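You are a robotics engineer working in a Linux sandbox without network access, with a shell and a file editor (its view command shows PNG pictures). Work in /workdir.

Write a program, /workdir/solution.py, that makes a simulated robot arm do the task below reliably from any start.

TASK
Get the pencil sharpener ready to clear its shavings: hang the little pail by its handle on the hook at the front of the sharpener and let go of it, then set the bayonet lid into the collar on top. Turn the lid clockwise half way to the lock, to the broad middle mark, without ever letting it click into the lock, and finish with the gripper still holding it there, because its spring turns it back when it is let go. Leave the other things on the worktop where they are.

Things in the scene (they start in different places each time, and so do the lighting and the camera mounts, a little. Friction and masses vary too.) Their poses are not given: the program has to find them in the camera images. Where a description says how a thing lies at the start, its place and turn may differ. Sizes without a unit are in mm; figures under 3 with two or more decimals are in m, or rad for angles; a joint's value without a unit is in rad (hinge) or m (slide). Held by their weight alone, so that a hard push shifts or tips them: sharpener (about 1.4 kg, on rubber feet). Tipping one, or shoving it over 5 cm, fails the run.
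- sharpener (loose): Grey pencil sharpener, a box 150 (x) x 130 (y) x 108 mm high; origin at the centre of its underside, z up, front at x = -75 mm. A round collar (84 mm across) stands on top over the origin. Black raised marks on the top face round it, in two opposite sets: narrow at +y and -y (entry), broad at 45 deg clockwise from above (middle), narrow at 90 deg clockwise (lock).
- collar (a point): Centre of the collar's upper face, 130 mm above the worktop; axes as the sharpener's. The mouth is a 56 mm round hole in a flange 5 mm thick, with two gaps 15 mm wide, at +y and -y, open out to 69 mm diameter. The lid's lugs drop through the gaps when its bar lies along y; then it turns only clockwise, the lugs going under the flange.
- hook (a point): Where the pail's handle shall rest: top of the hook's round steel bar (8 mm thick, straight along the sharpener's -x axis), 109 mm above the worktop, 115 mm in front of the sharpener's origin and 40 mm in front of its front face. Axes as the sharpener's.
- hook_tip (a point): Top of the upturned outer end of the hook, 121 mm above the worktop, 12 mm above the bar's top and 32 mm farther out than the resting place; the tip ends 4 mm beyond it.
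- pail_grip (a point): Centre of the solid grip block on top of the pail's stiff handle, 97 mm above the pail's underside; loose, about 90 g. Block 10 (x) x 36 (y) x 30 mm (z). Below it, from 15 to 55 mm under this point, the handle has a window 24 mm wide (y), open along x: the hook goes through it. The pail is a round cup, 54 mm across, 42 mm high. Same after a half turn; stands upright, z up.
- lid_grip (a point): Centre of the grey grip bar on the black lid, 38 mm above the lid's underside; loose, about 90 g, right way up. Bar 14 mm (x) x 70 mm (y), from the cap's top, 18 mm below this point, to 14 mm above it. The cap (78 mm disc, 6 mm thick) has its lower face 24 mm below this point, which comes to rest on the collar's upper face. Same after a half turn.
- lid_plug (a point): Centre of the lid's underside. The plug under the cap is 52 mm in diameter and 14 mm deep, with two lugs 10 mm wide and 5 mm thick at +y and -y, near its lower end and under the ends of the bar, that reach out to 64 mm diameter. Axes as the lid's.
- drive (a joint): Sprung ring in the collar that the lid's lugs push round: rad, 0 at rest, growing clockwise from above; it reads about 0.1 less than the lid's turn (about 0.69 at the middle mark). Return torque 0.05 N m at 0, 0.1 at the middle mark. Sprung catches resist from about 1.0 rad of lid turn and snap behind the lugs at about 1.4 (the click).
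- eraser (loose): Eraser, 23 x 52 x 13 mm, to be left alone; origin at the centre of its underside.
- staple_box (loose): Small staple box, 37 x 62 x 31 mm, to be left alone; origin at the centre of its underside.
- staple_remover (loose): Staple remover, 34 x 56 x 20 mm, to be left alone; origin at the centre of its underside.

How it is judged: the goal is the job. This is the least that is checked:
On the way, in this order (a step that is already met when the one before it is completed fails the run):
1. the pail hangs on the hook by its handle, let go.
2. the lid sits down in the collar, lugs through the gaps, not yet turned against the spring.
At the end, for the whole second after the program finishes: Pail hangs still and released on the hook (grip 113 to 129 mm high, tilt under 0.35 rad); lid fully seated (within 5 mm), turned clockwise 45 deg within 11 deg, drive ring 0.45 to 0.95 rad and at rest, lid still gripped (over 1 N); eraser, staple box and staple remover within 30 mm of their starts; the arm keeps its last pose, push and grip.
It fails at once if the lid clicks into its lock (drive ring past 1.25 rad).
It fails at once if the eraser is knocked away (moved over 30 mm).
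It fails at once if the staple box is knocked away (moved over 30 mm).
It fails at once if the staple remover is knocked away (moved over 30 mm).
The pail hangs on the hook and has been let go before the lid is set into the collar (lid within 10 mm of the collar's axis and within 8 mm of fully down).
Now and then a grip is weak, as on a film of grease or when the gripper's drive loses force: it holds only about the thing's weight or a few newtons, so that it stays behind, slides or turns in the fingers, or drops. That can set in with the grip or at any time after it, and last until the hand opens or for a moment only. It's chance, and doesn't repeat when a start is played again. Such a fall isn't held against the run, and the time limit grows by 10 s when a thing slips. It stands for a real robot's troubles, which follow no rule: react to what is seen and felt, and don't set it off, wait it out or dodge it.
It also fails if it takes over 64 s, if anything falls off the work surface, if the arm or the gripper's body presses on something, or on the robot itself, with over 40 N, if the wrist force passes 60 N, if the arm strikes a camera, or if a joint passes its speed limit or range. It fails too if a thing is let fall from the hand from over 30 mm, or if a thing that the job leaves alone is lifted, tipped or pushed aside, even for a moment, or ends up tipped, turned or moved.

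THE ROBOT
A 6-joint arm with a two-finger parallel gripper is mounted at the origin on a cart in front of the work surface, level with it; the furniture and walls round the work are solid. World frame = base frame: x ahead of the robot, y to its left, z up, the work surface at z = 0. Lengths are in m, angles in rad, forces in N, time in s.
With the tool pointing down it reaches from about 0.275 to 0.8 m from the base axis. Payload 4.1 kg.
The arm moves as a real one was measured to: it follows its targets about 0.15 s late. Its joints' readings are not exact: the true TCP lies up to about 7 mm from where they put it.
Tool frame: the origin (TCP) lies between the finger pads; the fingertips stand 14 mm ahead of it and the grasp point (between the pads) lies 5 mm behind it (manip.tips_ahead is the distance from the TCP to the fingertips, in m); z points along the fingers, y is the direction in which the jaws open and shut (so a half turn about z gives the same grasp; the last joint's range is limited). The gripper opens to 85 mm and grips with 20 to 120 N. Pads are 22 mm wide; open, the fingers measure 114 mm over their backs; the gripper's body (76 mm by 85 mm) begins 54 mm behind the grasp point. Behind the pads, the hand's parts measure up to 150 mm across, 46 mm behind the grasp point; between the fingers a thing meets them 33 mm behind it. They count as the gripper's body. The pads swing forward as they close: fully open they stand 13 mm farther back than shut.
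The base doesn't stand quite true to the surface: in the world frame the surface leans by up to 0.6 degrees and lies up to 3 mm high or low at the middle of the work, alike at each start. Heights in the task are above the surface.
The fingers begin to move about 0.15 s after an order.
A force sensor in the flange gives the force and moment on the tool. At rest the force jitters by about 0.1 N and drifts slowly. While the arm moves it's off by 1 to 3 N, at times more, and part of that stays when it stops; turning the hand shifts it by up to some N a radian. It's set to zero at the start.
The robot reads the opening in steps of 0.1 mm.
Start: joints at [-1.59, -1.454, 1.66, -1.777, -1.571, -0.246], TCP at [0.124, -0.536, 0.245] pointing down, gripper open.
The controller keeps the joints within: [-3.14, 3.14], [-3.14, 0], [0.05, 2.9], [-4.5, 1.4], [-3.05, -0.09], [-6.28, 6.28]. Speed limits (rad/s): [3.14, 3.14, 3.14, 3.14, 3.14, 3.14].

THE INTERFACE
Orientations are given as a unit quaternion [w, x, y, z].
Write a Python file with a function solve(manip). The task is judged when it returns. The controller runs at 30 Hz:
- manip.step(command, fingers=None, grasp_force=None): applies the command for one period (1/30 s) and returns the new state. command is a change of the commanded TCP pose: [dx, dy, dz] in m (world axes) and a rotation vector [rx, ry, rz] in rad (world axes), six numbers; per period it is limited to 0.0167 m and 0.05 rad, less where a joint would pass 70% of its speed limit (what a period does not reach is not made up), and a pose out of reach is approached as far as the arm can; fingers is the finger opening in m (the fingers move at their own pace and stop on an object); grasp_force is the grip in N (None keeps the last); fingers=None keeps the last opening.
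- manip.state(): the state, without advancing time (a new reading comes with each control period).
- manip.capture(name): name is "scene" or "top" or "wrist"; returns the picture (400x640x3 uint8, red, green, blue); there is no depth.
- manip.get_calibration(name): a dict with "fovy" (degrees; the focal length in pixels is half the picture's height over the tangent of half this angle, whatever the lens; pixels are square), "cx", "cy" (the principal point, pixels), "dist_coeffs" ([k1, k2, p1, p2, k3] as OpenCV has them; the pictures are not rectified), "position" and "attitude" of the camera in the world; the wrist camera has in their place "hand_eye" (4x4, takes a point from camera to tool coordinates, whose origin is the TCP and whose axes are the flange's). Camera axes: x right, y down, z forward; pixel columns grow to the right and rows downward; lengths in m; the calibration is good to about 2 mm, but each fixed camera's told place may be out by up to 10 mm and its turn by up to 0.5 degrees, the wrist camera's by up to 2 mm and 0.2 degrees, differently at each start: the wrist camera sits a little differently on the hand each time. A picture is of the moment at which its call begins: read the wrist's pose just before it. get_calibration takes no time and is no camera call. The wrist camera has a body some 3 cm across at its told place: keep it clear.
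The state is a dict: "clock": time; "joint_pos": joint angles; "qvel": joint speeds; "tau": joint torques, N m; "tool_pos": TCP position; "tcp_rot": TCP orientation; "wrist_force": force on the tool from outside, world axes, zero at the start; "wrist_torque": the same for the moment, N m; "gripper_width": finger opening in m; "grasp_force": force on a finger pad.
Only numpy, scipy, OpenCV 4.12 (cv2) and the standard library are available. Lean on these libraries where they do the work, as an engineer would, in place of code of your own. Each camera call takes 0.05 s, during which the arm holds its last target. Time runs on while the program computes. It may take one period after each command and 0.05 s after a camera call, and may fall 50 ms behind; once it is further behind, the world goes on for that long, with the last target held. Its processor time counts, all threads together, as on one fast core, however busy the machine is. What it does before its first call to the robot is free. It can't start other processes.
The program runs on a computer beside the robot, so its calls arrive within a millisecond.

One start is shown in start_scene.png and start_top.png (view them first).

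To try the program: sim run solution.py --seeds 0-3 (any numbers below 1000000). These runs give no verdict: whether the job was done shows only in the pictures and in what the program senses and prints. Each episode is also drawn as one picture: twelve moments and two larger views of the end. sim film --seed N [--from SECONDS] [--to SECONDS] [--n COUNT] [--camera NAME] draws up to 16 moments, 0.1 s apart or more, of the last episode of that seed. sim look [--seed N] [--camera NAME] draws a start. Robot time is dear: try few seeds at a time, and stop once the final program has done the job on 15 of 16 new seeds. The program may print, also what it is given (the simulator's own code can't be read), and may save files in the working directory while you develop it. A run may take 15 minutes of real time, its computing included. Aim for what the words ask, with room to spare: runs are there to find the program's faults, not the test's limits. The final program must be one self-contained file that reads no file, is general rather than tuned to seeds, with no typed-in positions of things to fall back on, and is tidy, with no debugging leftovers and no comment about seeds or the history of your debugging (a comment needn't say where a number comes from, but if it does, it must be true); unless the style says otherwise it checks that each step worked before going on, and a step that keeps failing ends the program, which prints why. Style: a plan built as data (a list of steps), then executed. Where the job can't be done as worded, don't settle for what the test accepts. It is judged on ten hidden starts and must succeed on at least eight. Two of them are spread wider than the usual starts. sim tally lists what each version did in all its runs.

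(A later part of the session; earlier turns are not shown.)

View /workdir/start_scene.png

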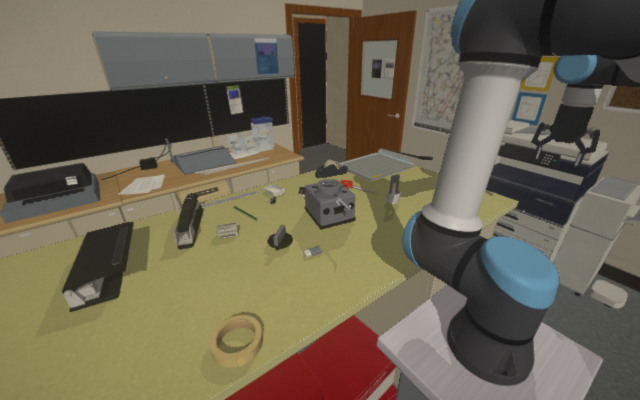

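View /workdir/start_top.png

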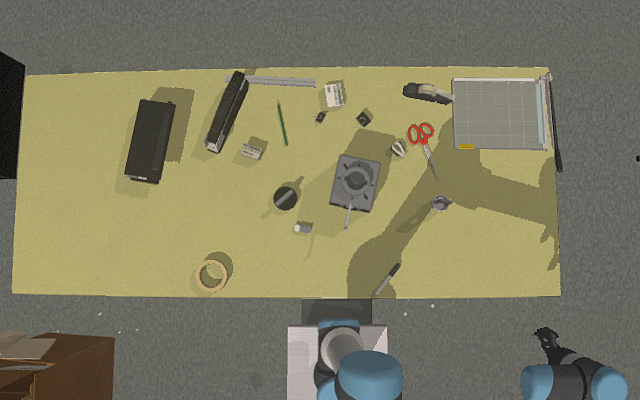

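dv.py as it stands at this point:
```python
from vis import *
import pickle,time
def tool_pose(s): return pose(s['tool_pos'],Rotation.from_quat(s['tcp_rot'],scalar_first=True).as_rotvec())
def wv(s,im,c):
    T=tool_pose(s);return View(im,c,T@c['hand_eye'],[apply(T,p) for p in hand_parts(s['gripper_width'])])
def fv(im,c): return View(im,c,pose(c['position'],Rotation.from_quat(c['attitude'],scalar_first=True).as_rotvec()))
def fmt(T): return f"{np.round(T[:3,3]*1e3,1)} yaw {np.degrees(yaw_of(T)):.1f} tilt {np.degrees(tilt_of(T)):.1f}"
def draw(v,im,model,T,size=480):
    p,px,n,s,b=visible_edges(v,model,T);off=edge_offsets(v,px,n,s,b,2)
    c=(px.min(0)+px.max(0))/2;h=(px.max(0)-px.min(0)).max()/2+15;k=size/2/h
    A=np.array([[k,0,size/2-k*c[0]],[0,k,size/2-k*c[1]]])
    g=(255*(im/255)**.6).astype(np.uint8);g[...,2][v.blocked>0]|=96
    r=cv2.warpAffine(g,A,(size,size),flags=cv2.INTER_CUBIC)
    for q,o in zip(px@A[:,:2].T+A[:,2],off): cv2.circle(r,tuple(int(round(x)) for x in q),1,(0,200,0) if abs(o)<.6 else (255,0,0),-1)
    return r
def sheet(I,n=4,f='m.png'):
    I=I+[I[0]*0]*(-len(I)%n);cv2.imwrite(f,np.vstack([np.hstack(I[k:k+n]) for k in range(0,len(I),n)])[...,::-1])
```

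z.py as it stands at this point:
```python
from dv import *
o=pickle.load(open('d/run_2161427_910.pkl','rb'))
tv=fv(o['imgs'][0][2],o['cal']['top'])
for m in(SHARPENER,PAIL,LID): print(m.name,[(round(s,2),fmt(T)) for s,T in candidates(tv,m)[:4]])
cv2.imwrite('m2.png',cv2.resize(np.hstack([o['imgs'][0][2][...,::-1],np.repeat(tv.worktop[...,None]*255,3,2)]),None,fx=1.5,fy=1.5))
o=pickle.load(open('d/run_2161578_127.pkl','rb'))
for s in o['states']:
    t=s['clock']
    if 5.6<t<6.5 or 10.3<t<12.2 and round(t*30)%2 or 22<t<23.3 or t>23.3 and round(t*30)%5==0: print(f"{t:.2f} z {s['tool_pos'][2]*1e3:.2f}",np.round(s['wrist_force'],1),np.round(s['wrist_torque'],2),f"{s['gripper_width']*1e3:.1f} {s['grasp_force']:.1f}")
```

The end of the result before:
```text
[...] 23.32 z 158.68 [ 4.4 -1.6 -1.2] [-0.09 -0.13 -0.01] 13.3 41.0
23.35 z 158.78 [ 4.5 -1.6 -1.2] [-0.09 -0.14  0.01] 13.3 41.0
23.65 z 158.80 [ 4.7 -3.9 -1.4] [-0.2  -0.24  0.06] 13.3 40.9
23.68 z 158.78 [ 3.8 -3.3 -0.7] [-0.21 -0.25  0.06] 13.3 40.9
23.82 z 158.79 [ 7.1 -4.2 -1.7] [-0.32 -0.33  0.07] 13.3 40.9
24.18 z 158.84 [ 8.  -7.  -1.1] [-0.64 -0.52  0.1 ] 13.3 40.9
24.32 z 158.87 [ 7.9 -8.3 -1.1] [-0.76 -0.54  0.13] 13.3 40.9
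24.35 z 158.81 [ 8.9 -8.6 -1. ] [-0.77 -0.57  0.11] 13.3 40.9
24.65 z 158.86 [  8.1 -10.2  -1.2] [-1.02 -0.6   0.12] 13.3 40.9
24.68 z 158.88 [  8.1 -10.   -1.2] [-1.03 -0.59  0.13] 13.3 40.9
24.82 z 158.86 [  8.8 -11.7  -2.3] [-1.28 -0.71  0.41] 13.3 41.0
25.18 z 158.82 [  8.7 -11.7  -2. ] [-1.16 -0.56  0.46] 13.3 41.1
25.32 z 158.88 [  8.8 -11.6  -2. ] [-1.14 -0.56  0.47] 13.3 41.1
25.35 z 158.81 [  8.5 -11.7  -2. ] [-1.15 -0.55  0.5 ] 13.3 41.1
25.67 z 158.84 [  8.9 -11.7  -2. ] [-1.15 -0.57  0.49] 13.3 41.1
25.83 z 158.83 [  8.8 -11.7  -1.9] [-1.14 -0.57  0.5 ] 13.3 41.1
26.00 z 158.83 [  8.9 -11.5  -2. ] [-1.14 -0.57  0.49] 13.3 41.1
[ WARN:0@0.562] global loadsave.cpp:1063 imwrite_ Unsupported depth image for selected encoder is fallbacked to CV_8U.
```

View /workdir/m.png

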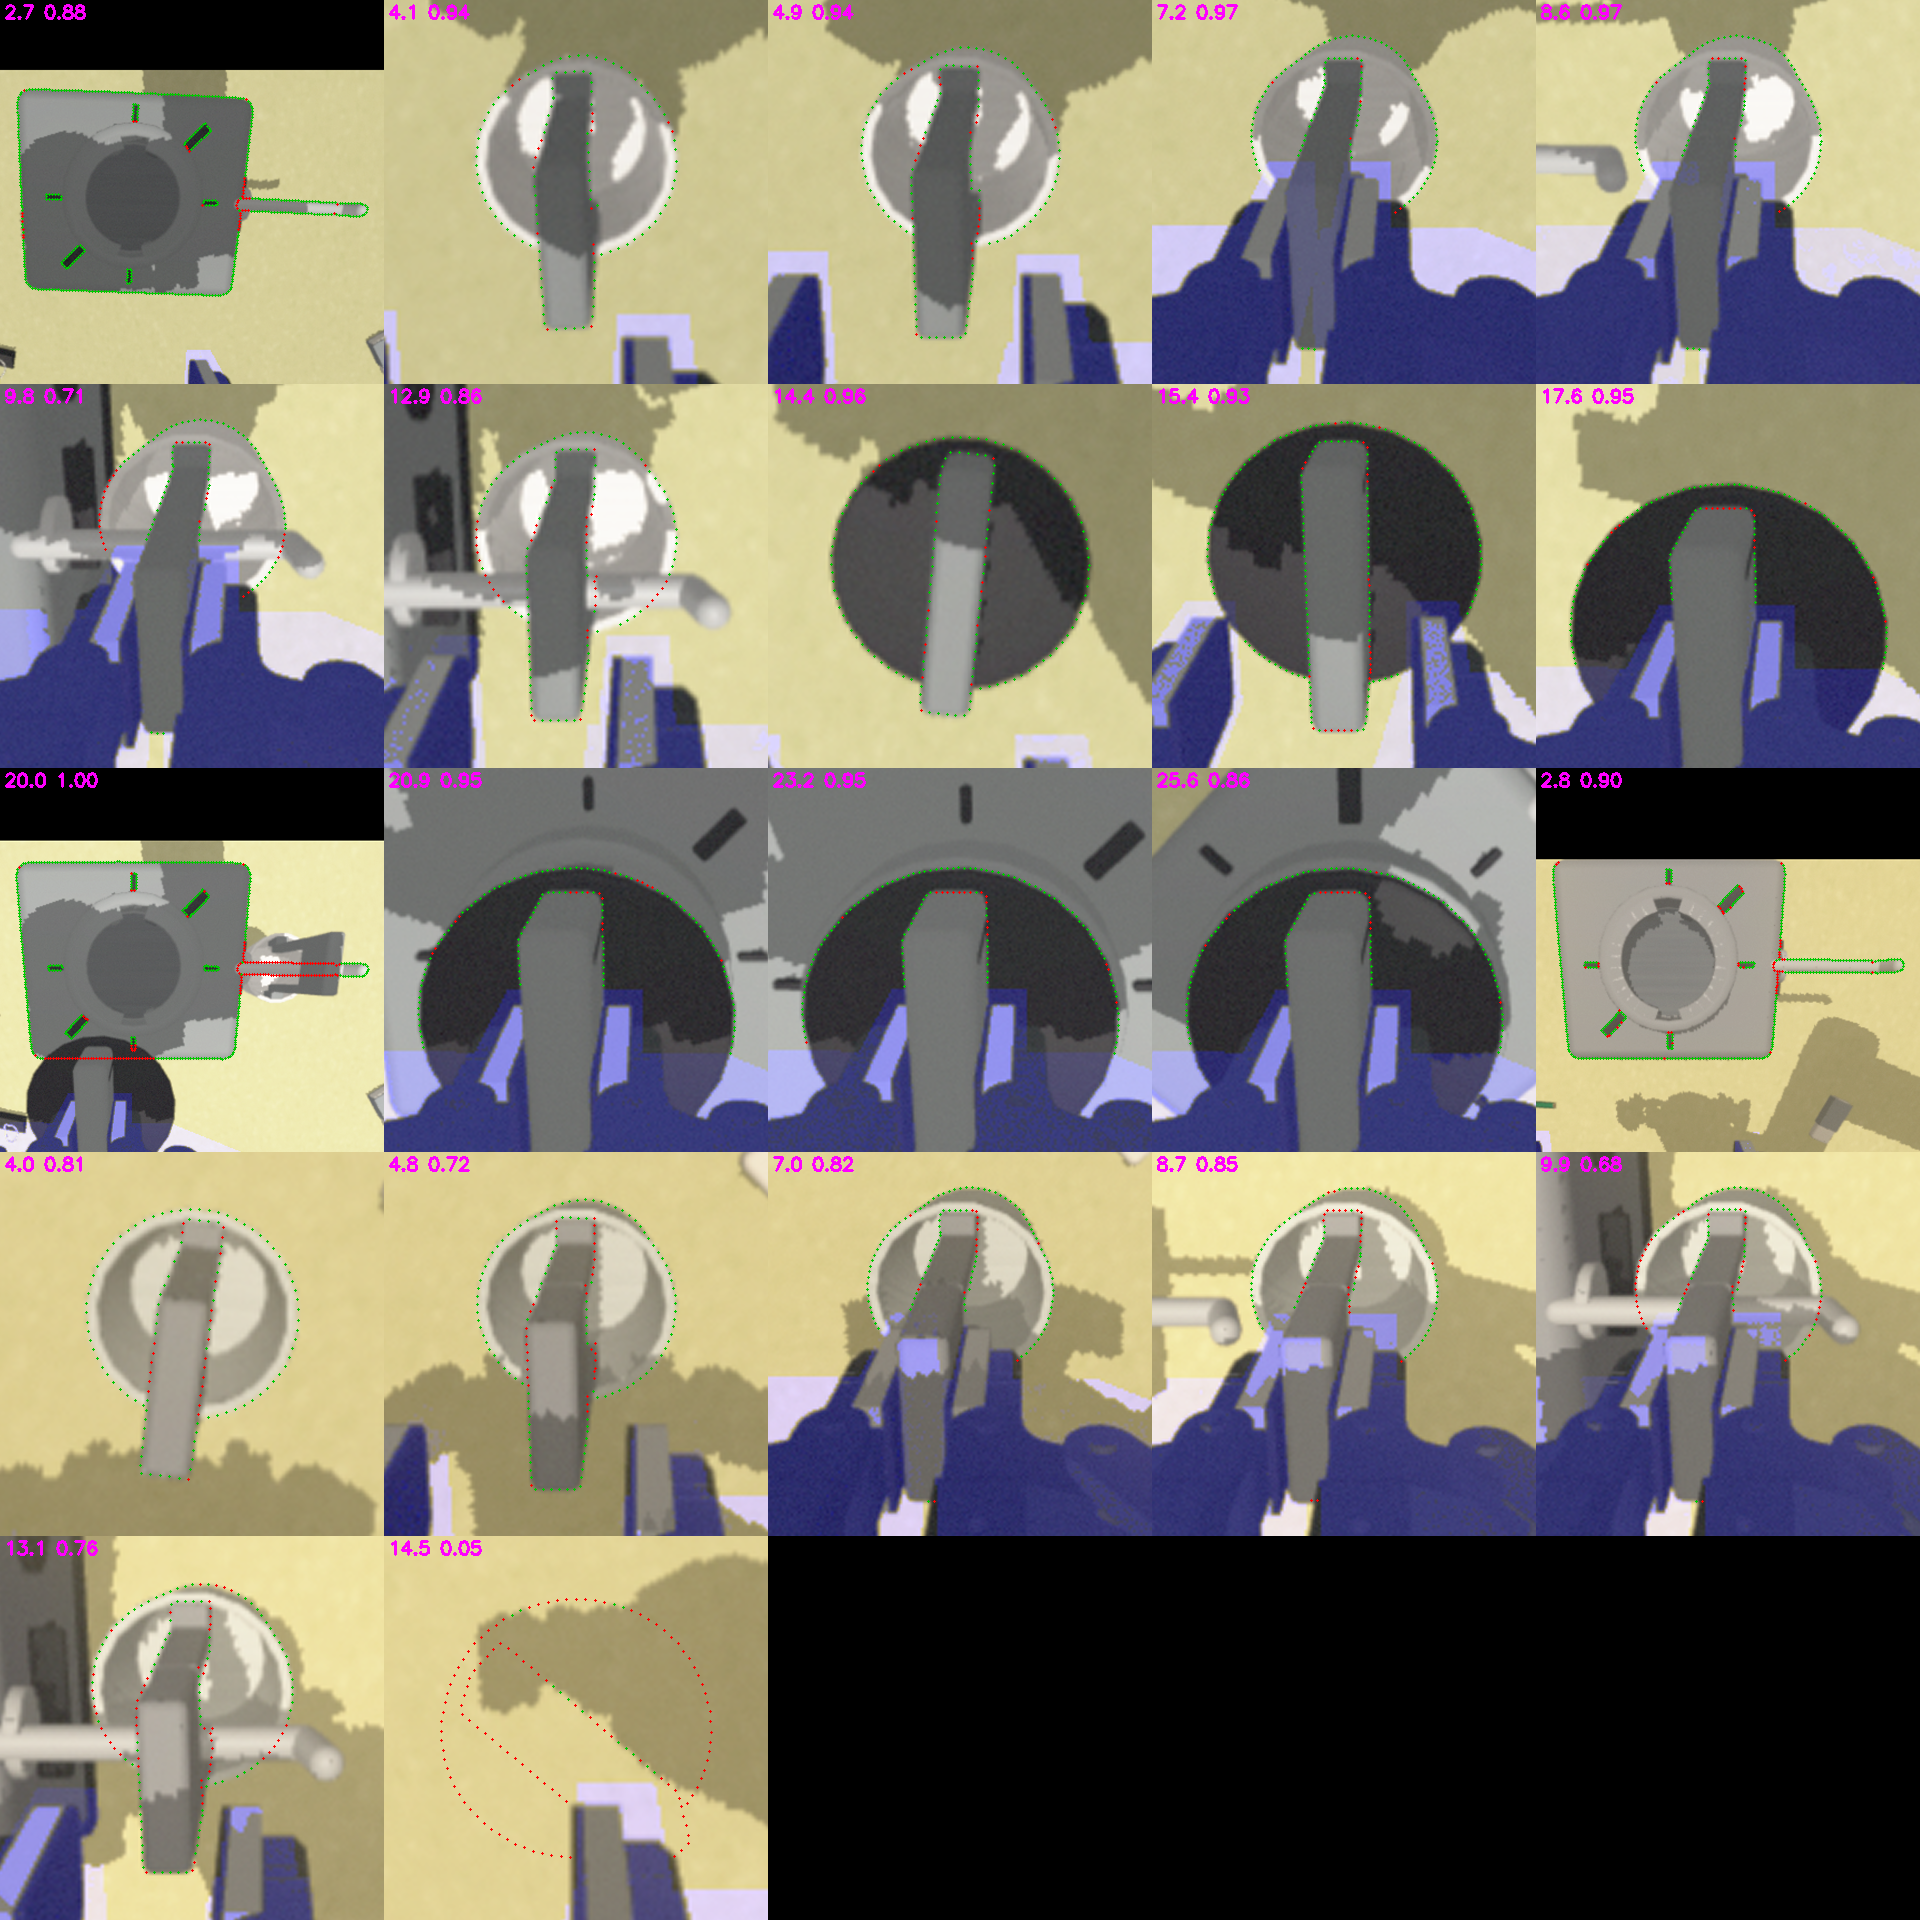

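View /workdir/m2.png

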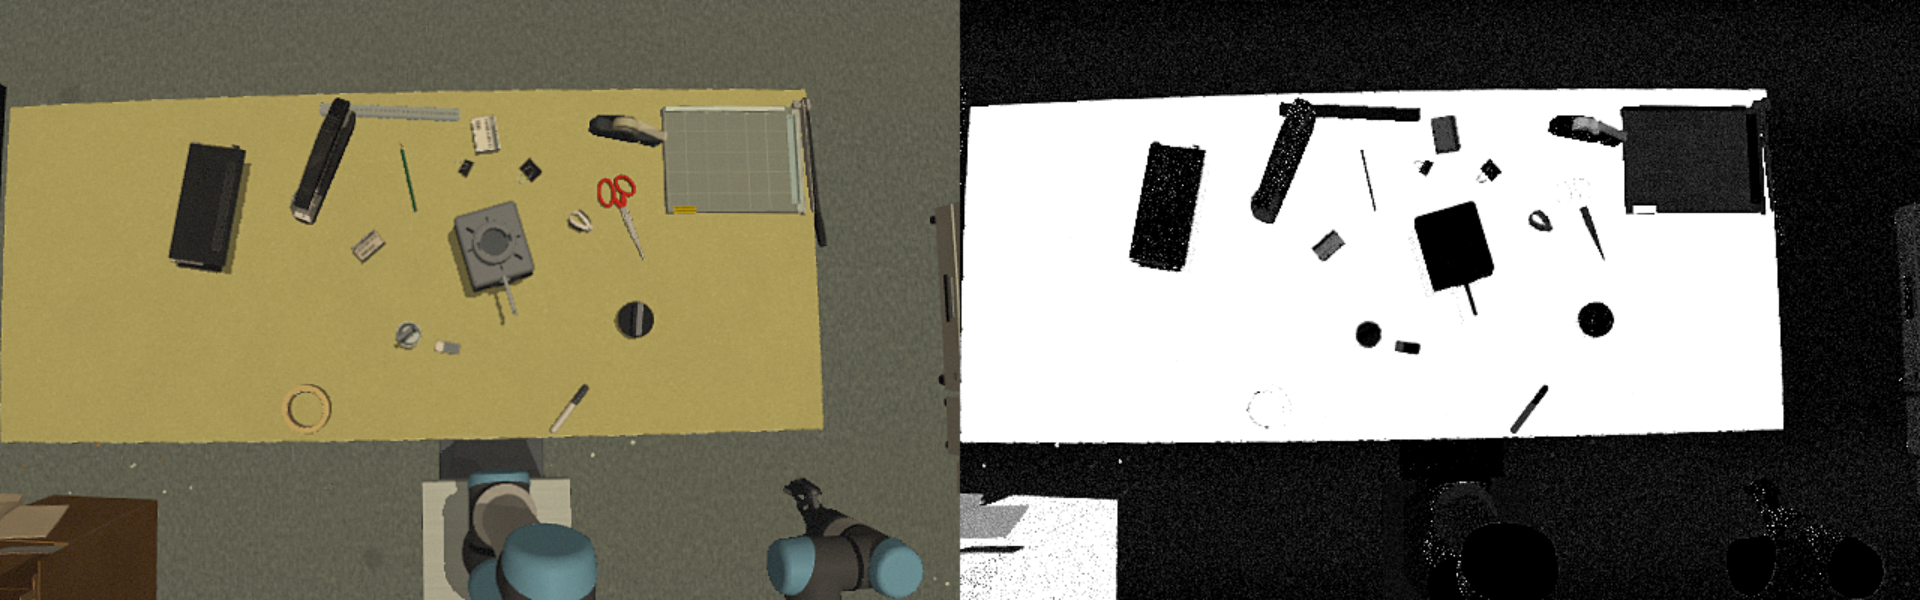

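```bash
cd /workdir; cat > z.py <<'E'
from dv import *
o=pickle.load(open('d/run_2161578_127.pkl','rb'))
for s in o['states']:
    t=s['clock']
    if 24.5<t<25.2 or t<20 and round(t*30)%15==0: print(f"{t:.2f} yaw {np.degrees(yaw_of(tool_pose(s))):.1f}",np.round(s['tool_pos']*1e3,1),np.round(s['wrist_force'],1),np.round(s['wrist_torque'],2),f"{s['tau'][5]:.2f} {s['grasp_force']:.1f}")
S=[f for f in o['fits'] if f[1]=='sharpener'][-1][3]
P=[f for f in o['fits'] if f[1]=='pail'][-1][3]
for i in range(1,len(o['imgs'])):
    _,s,im=o['imgs'][i];v=wv(s,im,o['cal']['wrist'])
    if s['clock']>8 and not 14<s['clock']<18:
        su,T=fit(v,SHARPENER,S,[.003,.003,.003,.003,.003,.02]);print(round(s['clock'],1),'S',round(su,2),fmt(T))
        if s['clock']>12: su,Q=fit(v,PAIL,P,[.006,.006,.006,.02,.02,.1]);print('     P',round(su,2),fmt(inv(T)@Q))
E
python3 z.py
```

```text
0.50 yaw -78.2 [ 146.9 -514.4  243.7] [-1.3 -1.4  0.3] [-0.15  0.15 -0.01] 0.63 0.0
1.00 yaw -85.3 [ 291.1 -379.7  234.9] [ 1.  -0.1 -1.3] [-0.01 -0.03 -0.01] 0.10 0.0
1.50 yaw -92.8 [ 441.  -238.1  225.6] [ 2.5  0.8 -0.3] [ 0.   -0.07  0.01] -0.04 0.0
2.00 yaw -100.3 [591.2 -96.2 216.5] [ 3.  -1.6 -0.4] [-0.04 -0.08 -0.02] -0.06 0.0
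2.50 yaw -104.9 [683.6  -6.8 210. ] [ 4.1 -2.  -0.8] [-0.02 -0.18 -0.  ] -0.14 0.0
4.50 yaw -58.6 [489.5 216.4 168.5] [-3.3 -0.  -0.7] [0.   0.11 0.02] 0.07 0.0
7.50 yaw -61.3 [486.3 197.7 160.7] [-2.9  2.7 -0.5] [0.25 0.07 0.01] 0.35 45.5
8.00 yaw -90.6 [482.4  55.6 157.1] [ 0.7 -0.4 -1. ] [ 0.   -0.06  0.02] 0.00 45.5
8.50 yaw -106.7 [479.2 -22.5 155. ] [ 4.6 -1.6 -1.2] [-0.08 -0.16  0.02] -0.02 45.5
10.00 yaw -106.8 [536.7 -40.6 153.9] [ 3.9 -2.5 -0.6] [-0.11 -0.13 -0.01] -0.00 45.5
10.50 yaw -106.7 [536.7 -40.5 137.9] [ 4.4 -1.9 -0.7] [-0.07 -0.17  0.01] -0.02 45.5
11.00 yaw -106.7 [536.7 -40.4 134.5] [ 4.6 -1.8 -1.3] [-0.05 -0.16  0.01] 0.00 45.5
11.50 yaw -106.7 [536.7 -40.5 130.5] [ 3.8 -2.  -1.9] [-0.07 -0.14  0.  ] 0.01 45.5
12.00 yaw -106.7 [536.7 -40.5 128.9] [ 4.4 -1.9 -0.2] [-0.06 -0.17  0.01] 0.02 0.0
12.50 yaw -106.7 [536.8 -40.5 148.2] [ 4.8 -1.1 -0.8] [-0.06 -0.19  0.01] 0.00 0.0
15.00 yaw -79.3 [ 491.1 -292.6  119.3] [-0.6 -0.4 -2.1] [0.01 0.01 0.01] -0.22 0.0
18.00 yaw -81.0 [ 489.6 -292.   119.3] [-0.5  1.1 -3.4] [ 0.02 -0.02  0.01] -0.01 41.0
18.50 yaw -81.6 [ 493.8 -286.6  196.6] [-1.3 -2.1 -1.4] [-0.22  0.15  0.02] 0.89 41.0
19.00 yaw -91.5 [ 568.5 -179.   197.4] [ 1.3 -2.4 -1.8] [-0.03 -0.07  0.  ] 0.03 41.0
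19.50 yaw -102.6 [651.8 -58.2 197.5] [ 3.9 -1.4 -1.7] [-0.02 -0.14 -0.01] -0.05 41.0
24.52 yaw -142.9 [646.6 -73.8 158.8] [ 8.2 -9.7 -1.3] [-0.9  -0.57  0.12] 0.13 40.9
24.55 yaw -144.0 [646.6 -73.8 158.8] [ 8.9 -9.  -1.5] [-0.91 -0.59  0.13] 0.11 40.9
24.58 yaw -145.2 [646.7 -73.8 158.9] [ 9.1 -9.5 -0.8] [-0.95 -0.62  0.12] 0.13 40.9
24.62 yaw -146.3 [646.6 -73.8 158.8] [ 9.4 -9.6 -1.4] [-0.98 -0.6   0.13] 0.11 40.9
24.65 yaw -147.4 [646.7 -73.8 158.9] [  8.1 -10.2  -1.2] [-1.02 -0.6   0.12] -0.03 40.9
24.68 yaw -148.5 [646.7 -73.8 158.9] [  8.1 -10.   -1.2] [-1.03 -0.59  0.13] -0.30 40.9
24.72 yaw -149.4 [646.6 -73.8 158.9] [  7.8 -11.3  -1.9] [-1.12 -0.63  0.16] -0.55 40.9
24.75 yaw -150.1 [646.6 -73.8 158.8] [  8.1 -11.6  -2.2] [-1.22 -0.66  0.26] -0.44 40.9
24.78 yaw -150.7 [646.7 -73.8 158.9] [  8.4 -11.3  -1.9] [-1.25 -0.7   0.33] -0.23 41.0
24.82 yaw -151.0 [646.7 -73.9 158.9] [  8.8 -11.7  -2.3] [-1.28 -0.71  0.41] -0.02 41.0
24.85 yaw -151.3 [646.7 -73.9 158.9] [  9.2 -12.1  -2.2] [-1.33 -0.72  0.45] 0.16 41.1
24.88 yaw -151.5 [646.7 -73.9 158.9] [  9.1 -11.9  -1.9] [-1.33 -0.7   0.48] 0.27 41.1
24.92 yaw -151.6 [646.7 -73.9 158.9] [  8.6 -11.5  -1.8] [-1.16 -0.6   0.45] 0.29 41.1
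24.95 yaw -151.7 [646.7 -73.9 158.9] [  8.8 -11.7  -2. ] [-1.17 -0.58  0.47] 0.36 41.1
24.98 yaw -151.7 [646.6 -73.8 158.8] [  8.7 -11.7  -1.8] [-1.17 -0.57  0.48] 0.39 41.1
25.02 yaw -151.7 [646.6 -73.8 158.8] [  8.7 -11.5  -1.8] [-1.16 -0.57  0.49] 0.42 41.1
25.05 yaw -151.8 [646.6 -73.8 158.9] [  8.9 -11.8  -1.9] [-1.18 -0.57  0.49] 0.40 41.1
25.08 yaw -151.8 [646.7 -73.8 158.9] [  8.6 -11.5  -2.1] [-1.13 -0.57  0.48] 0.44 41.1
25.12 yaw -151.8 [646.6 -73.8 158.9] [  8.6 -11.9  -1.9] [-1.17 -0.58  0.48] 0.45 41.1
25.15 yaw -151.8 [646.7 -73.8 158.9] [  8.8 -11.7  -2.1] [-1.14 -0.55  0.48] 0.45 41.1
25.18 yaw -151.8 [646.6 -73.8 158.8] [  8.7 -11.7  -2. ] [-1.16 -0.56  0.46] 0.45 41.1
8.6 S 0.61 [649.5 -74.1 134.2] yaw -17.1 tilt 0.6
9.8 S 0.34 [647.  -73.9 135.4] yaw -17.0 tilt 0.4
12.9 S 0.44 [647.  -73.8 135.5] yaw -16.9 tilt 0.3
     P 0.86 [-114.4    0.2  -12.7] yaw 0.1 tilt 0.9
20.0 S 0.27 [647.2 -73.8 134. ] yaw -17.0 tilt 0.3
     P 0.72 [-116.9   -2.3  -10.9] yaw 0.4 tilt 2.3
20.9 S 0.28 [647.  -73.9 134.2] yaw -17.0 tilt 0.2
     P 0.6 [-118.1    0.3  -13.3] yaw 0.9 tilt 1.7
23.2 S 0.27 [646.9 -73.8 134.4] yaw -17.0 tilt 0.2
     P 0.56 [-118.1    0.2  -12.2] yaw 0.9 tilt 1.6
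25.6 S 0.39 [647.1 -74.2 134.9] yaw -17.3 tilt 0.4
     P 0.56 [-115.8   -1.2  -11.3] yaw 0.4 tilt 2.0
```

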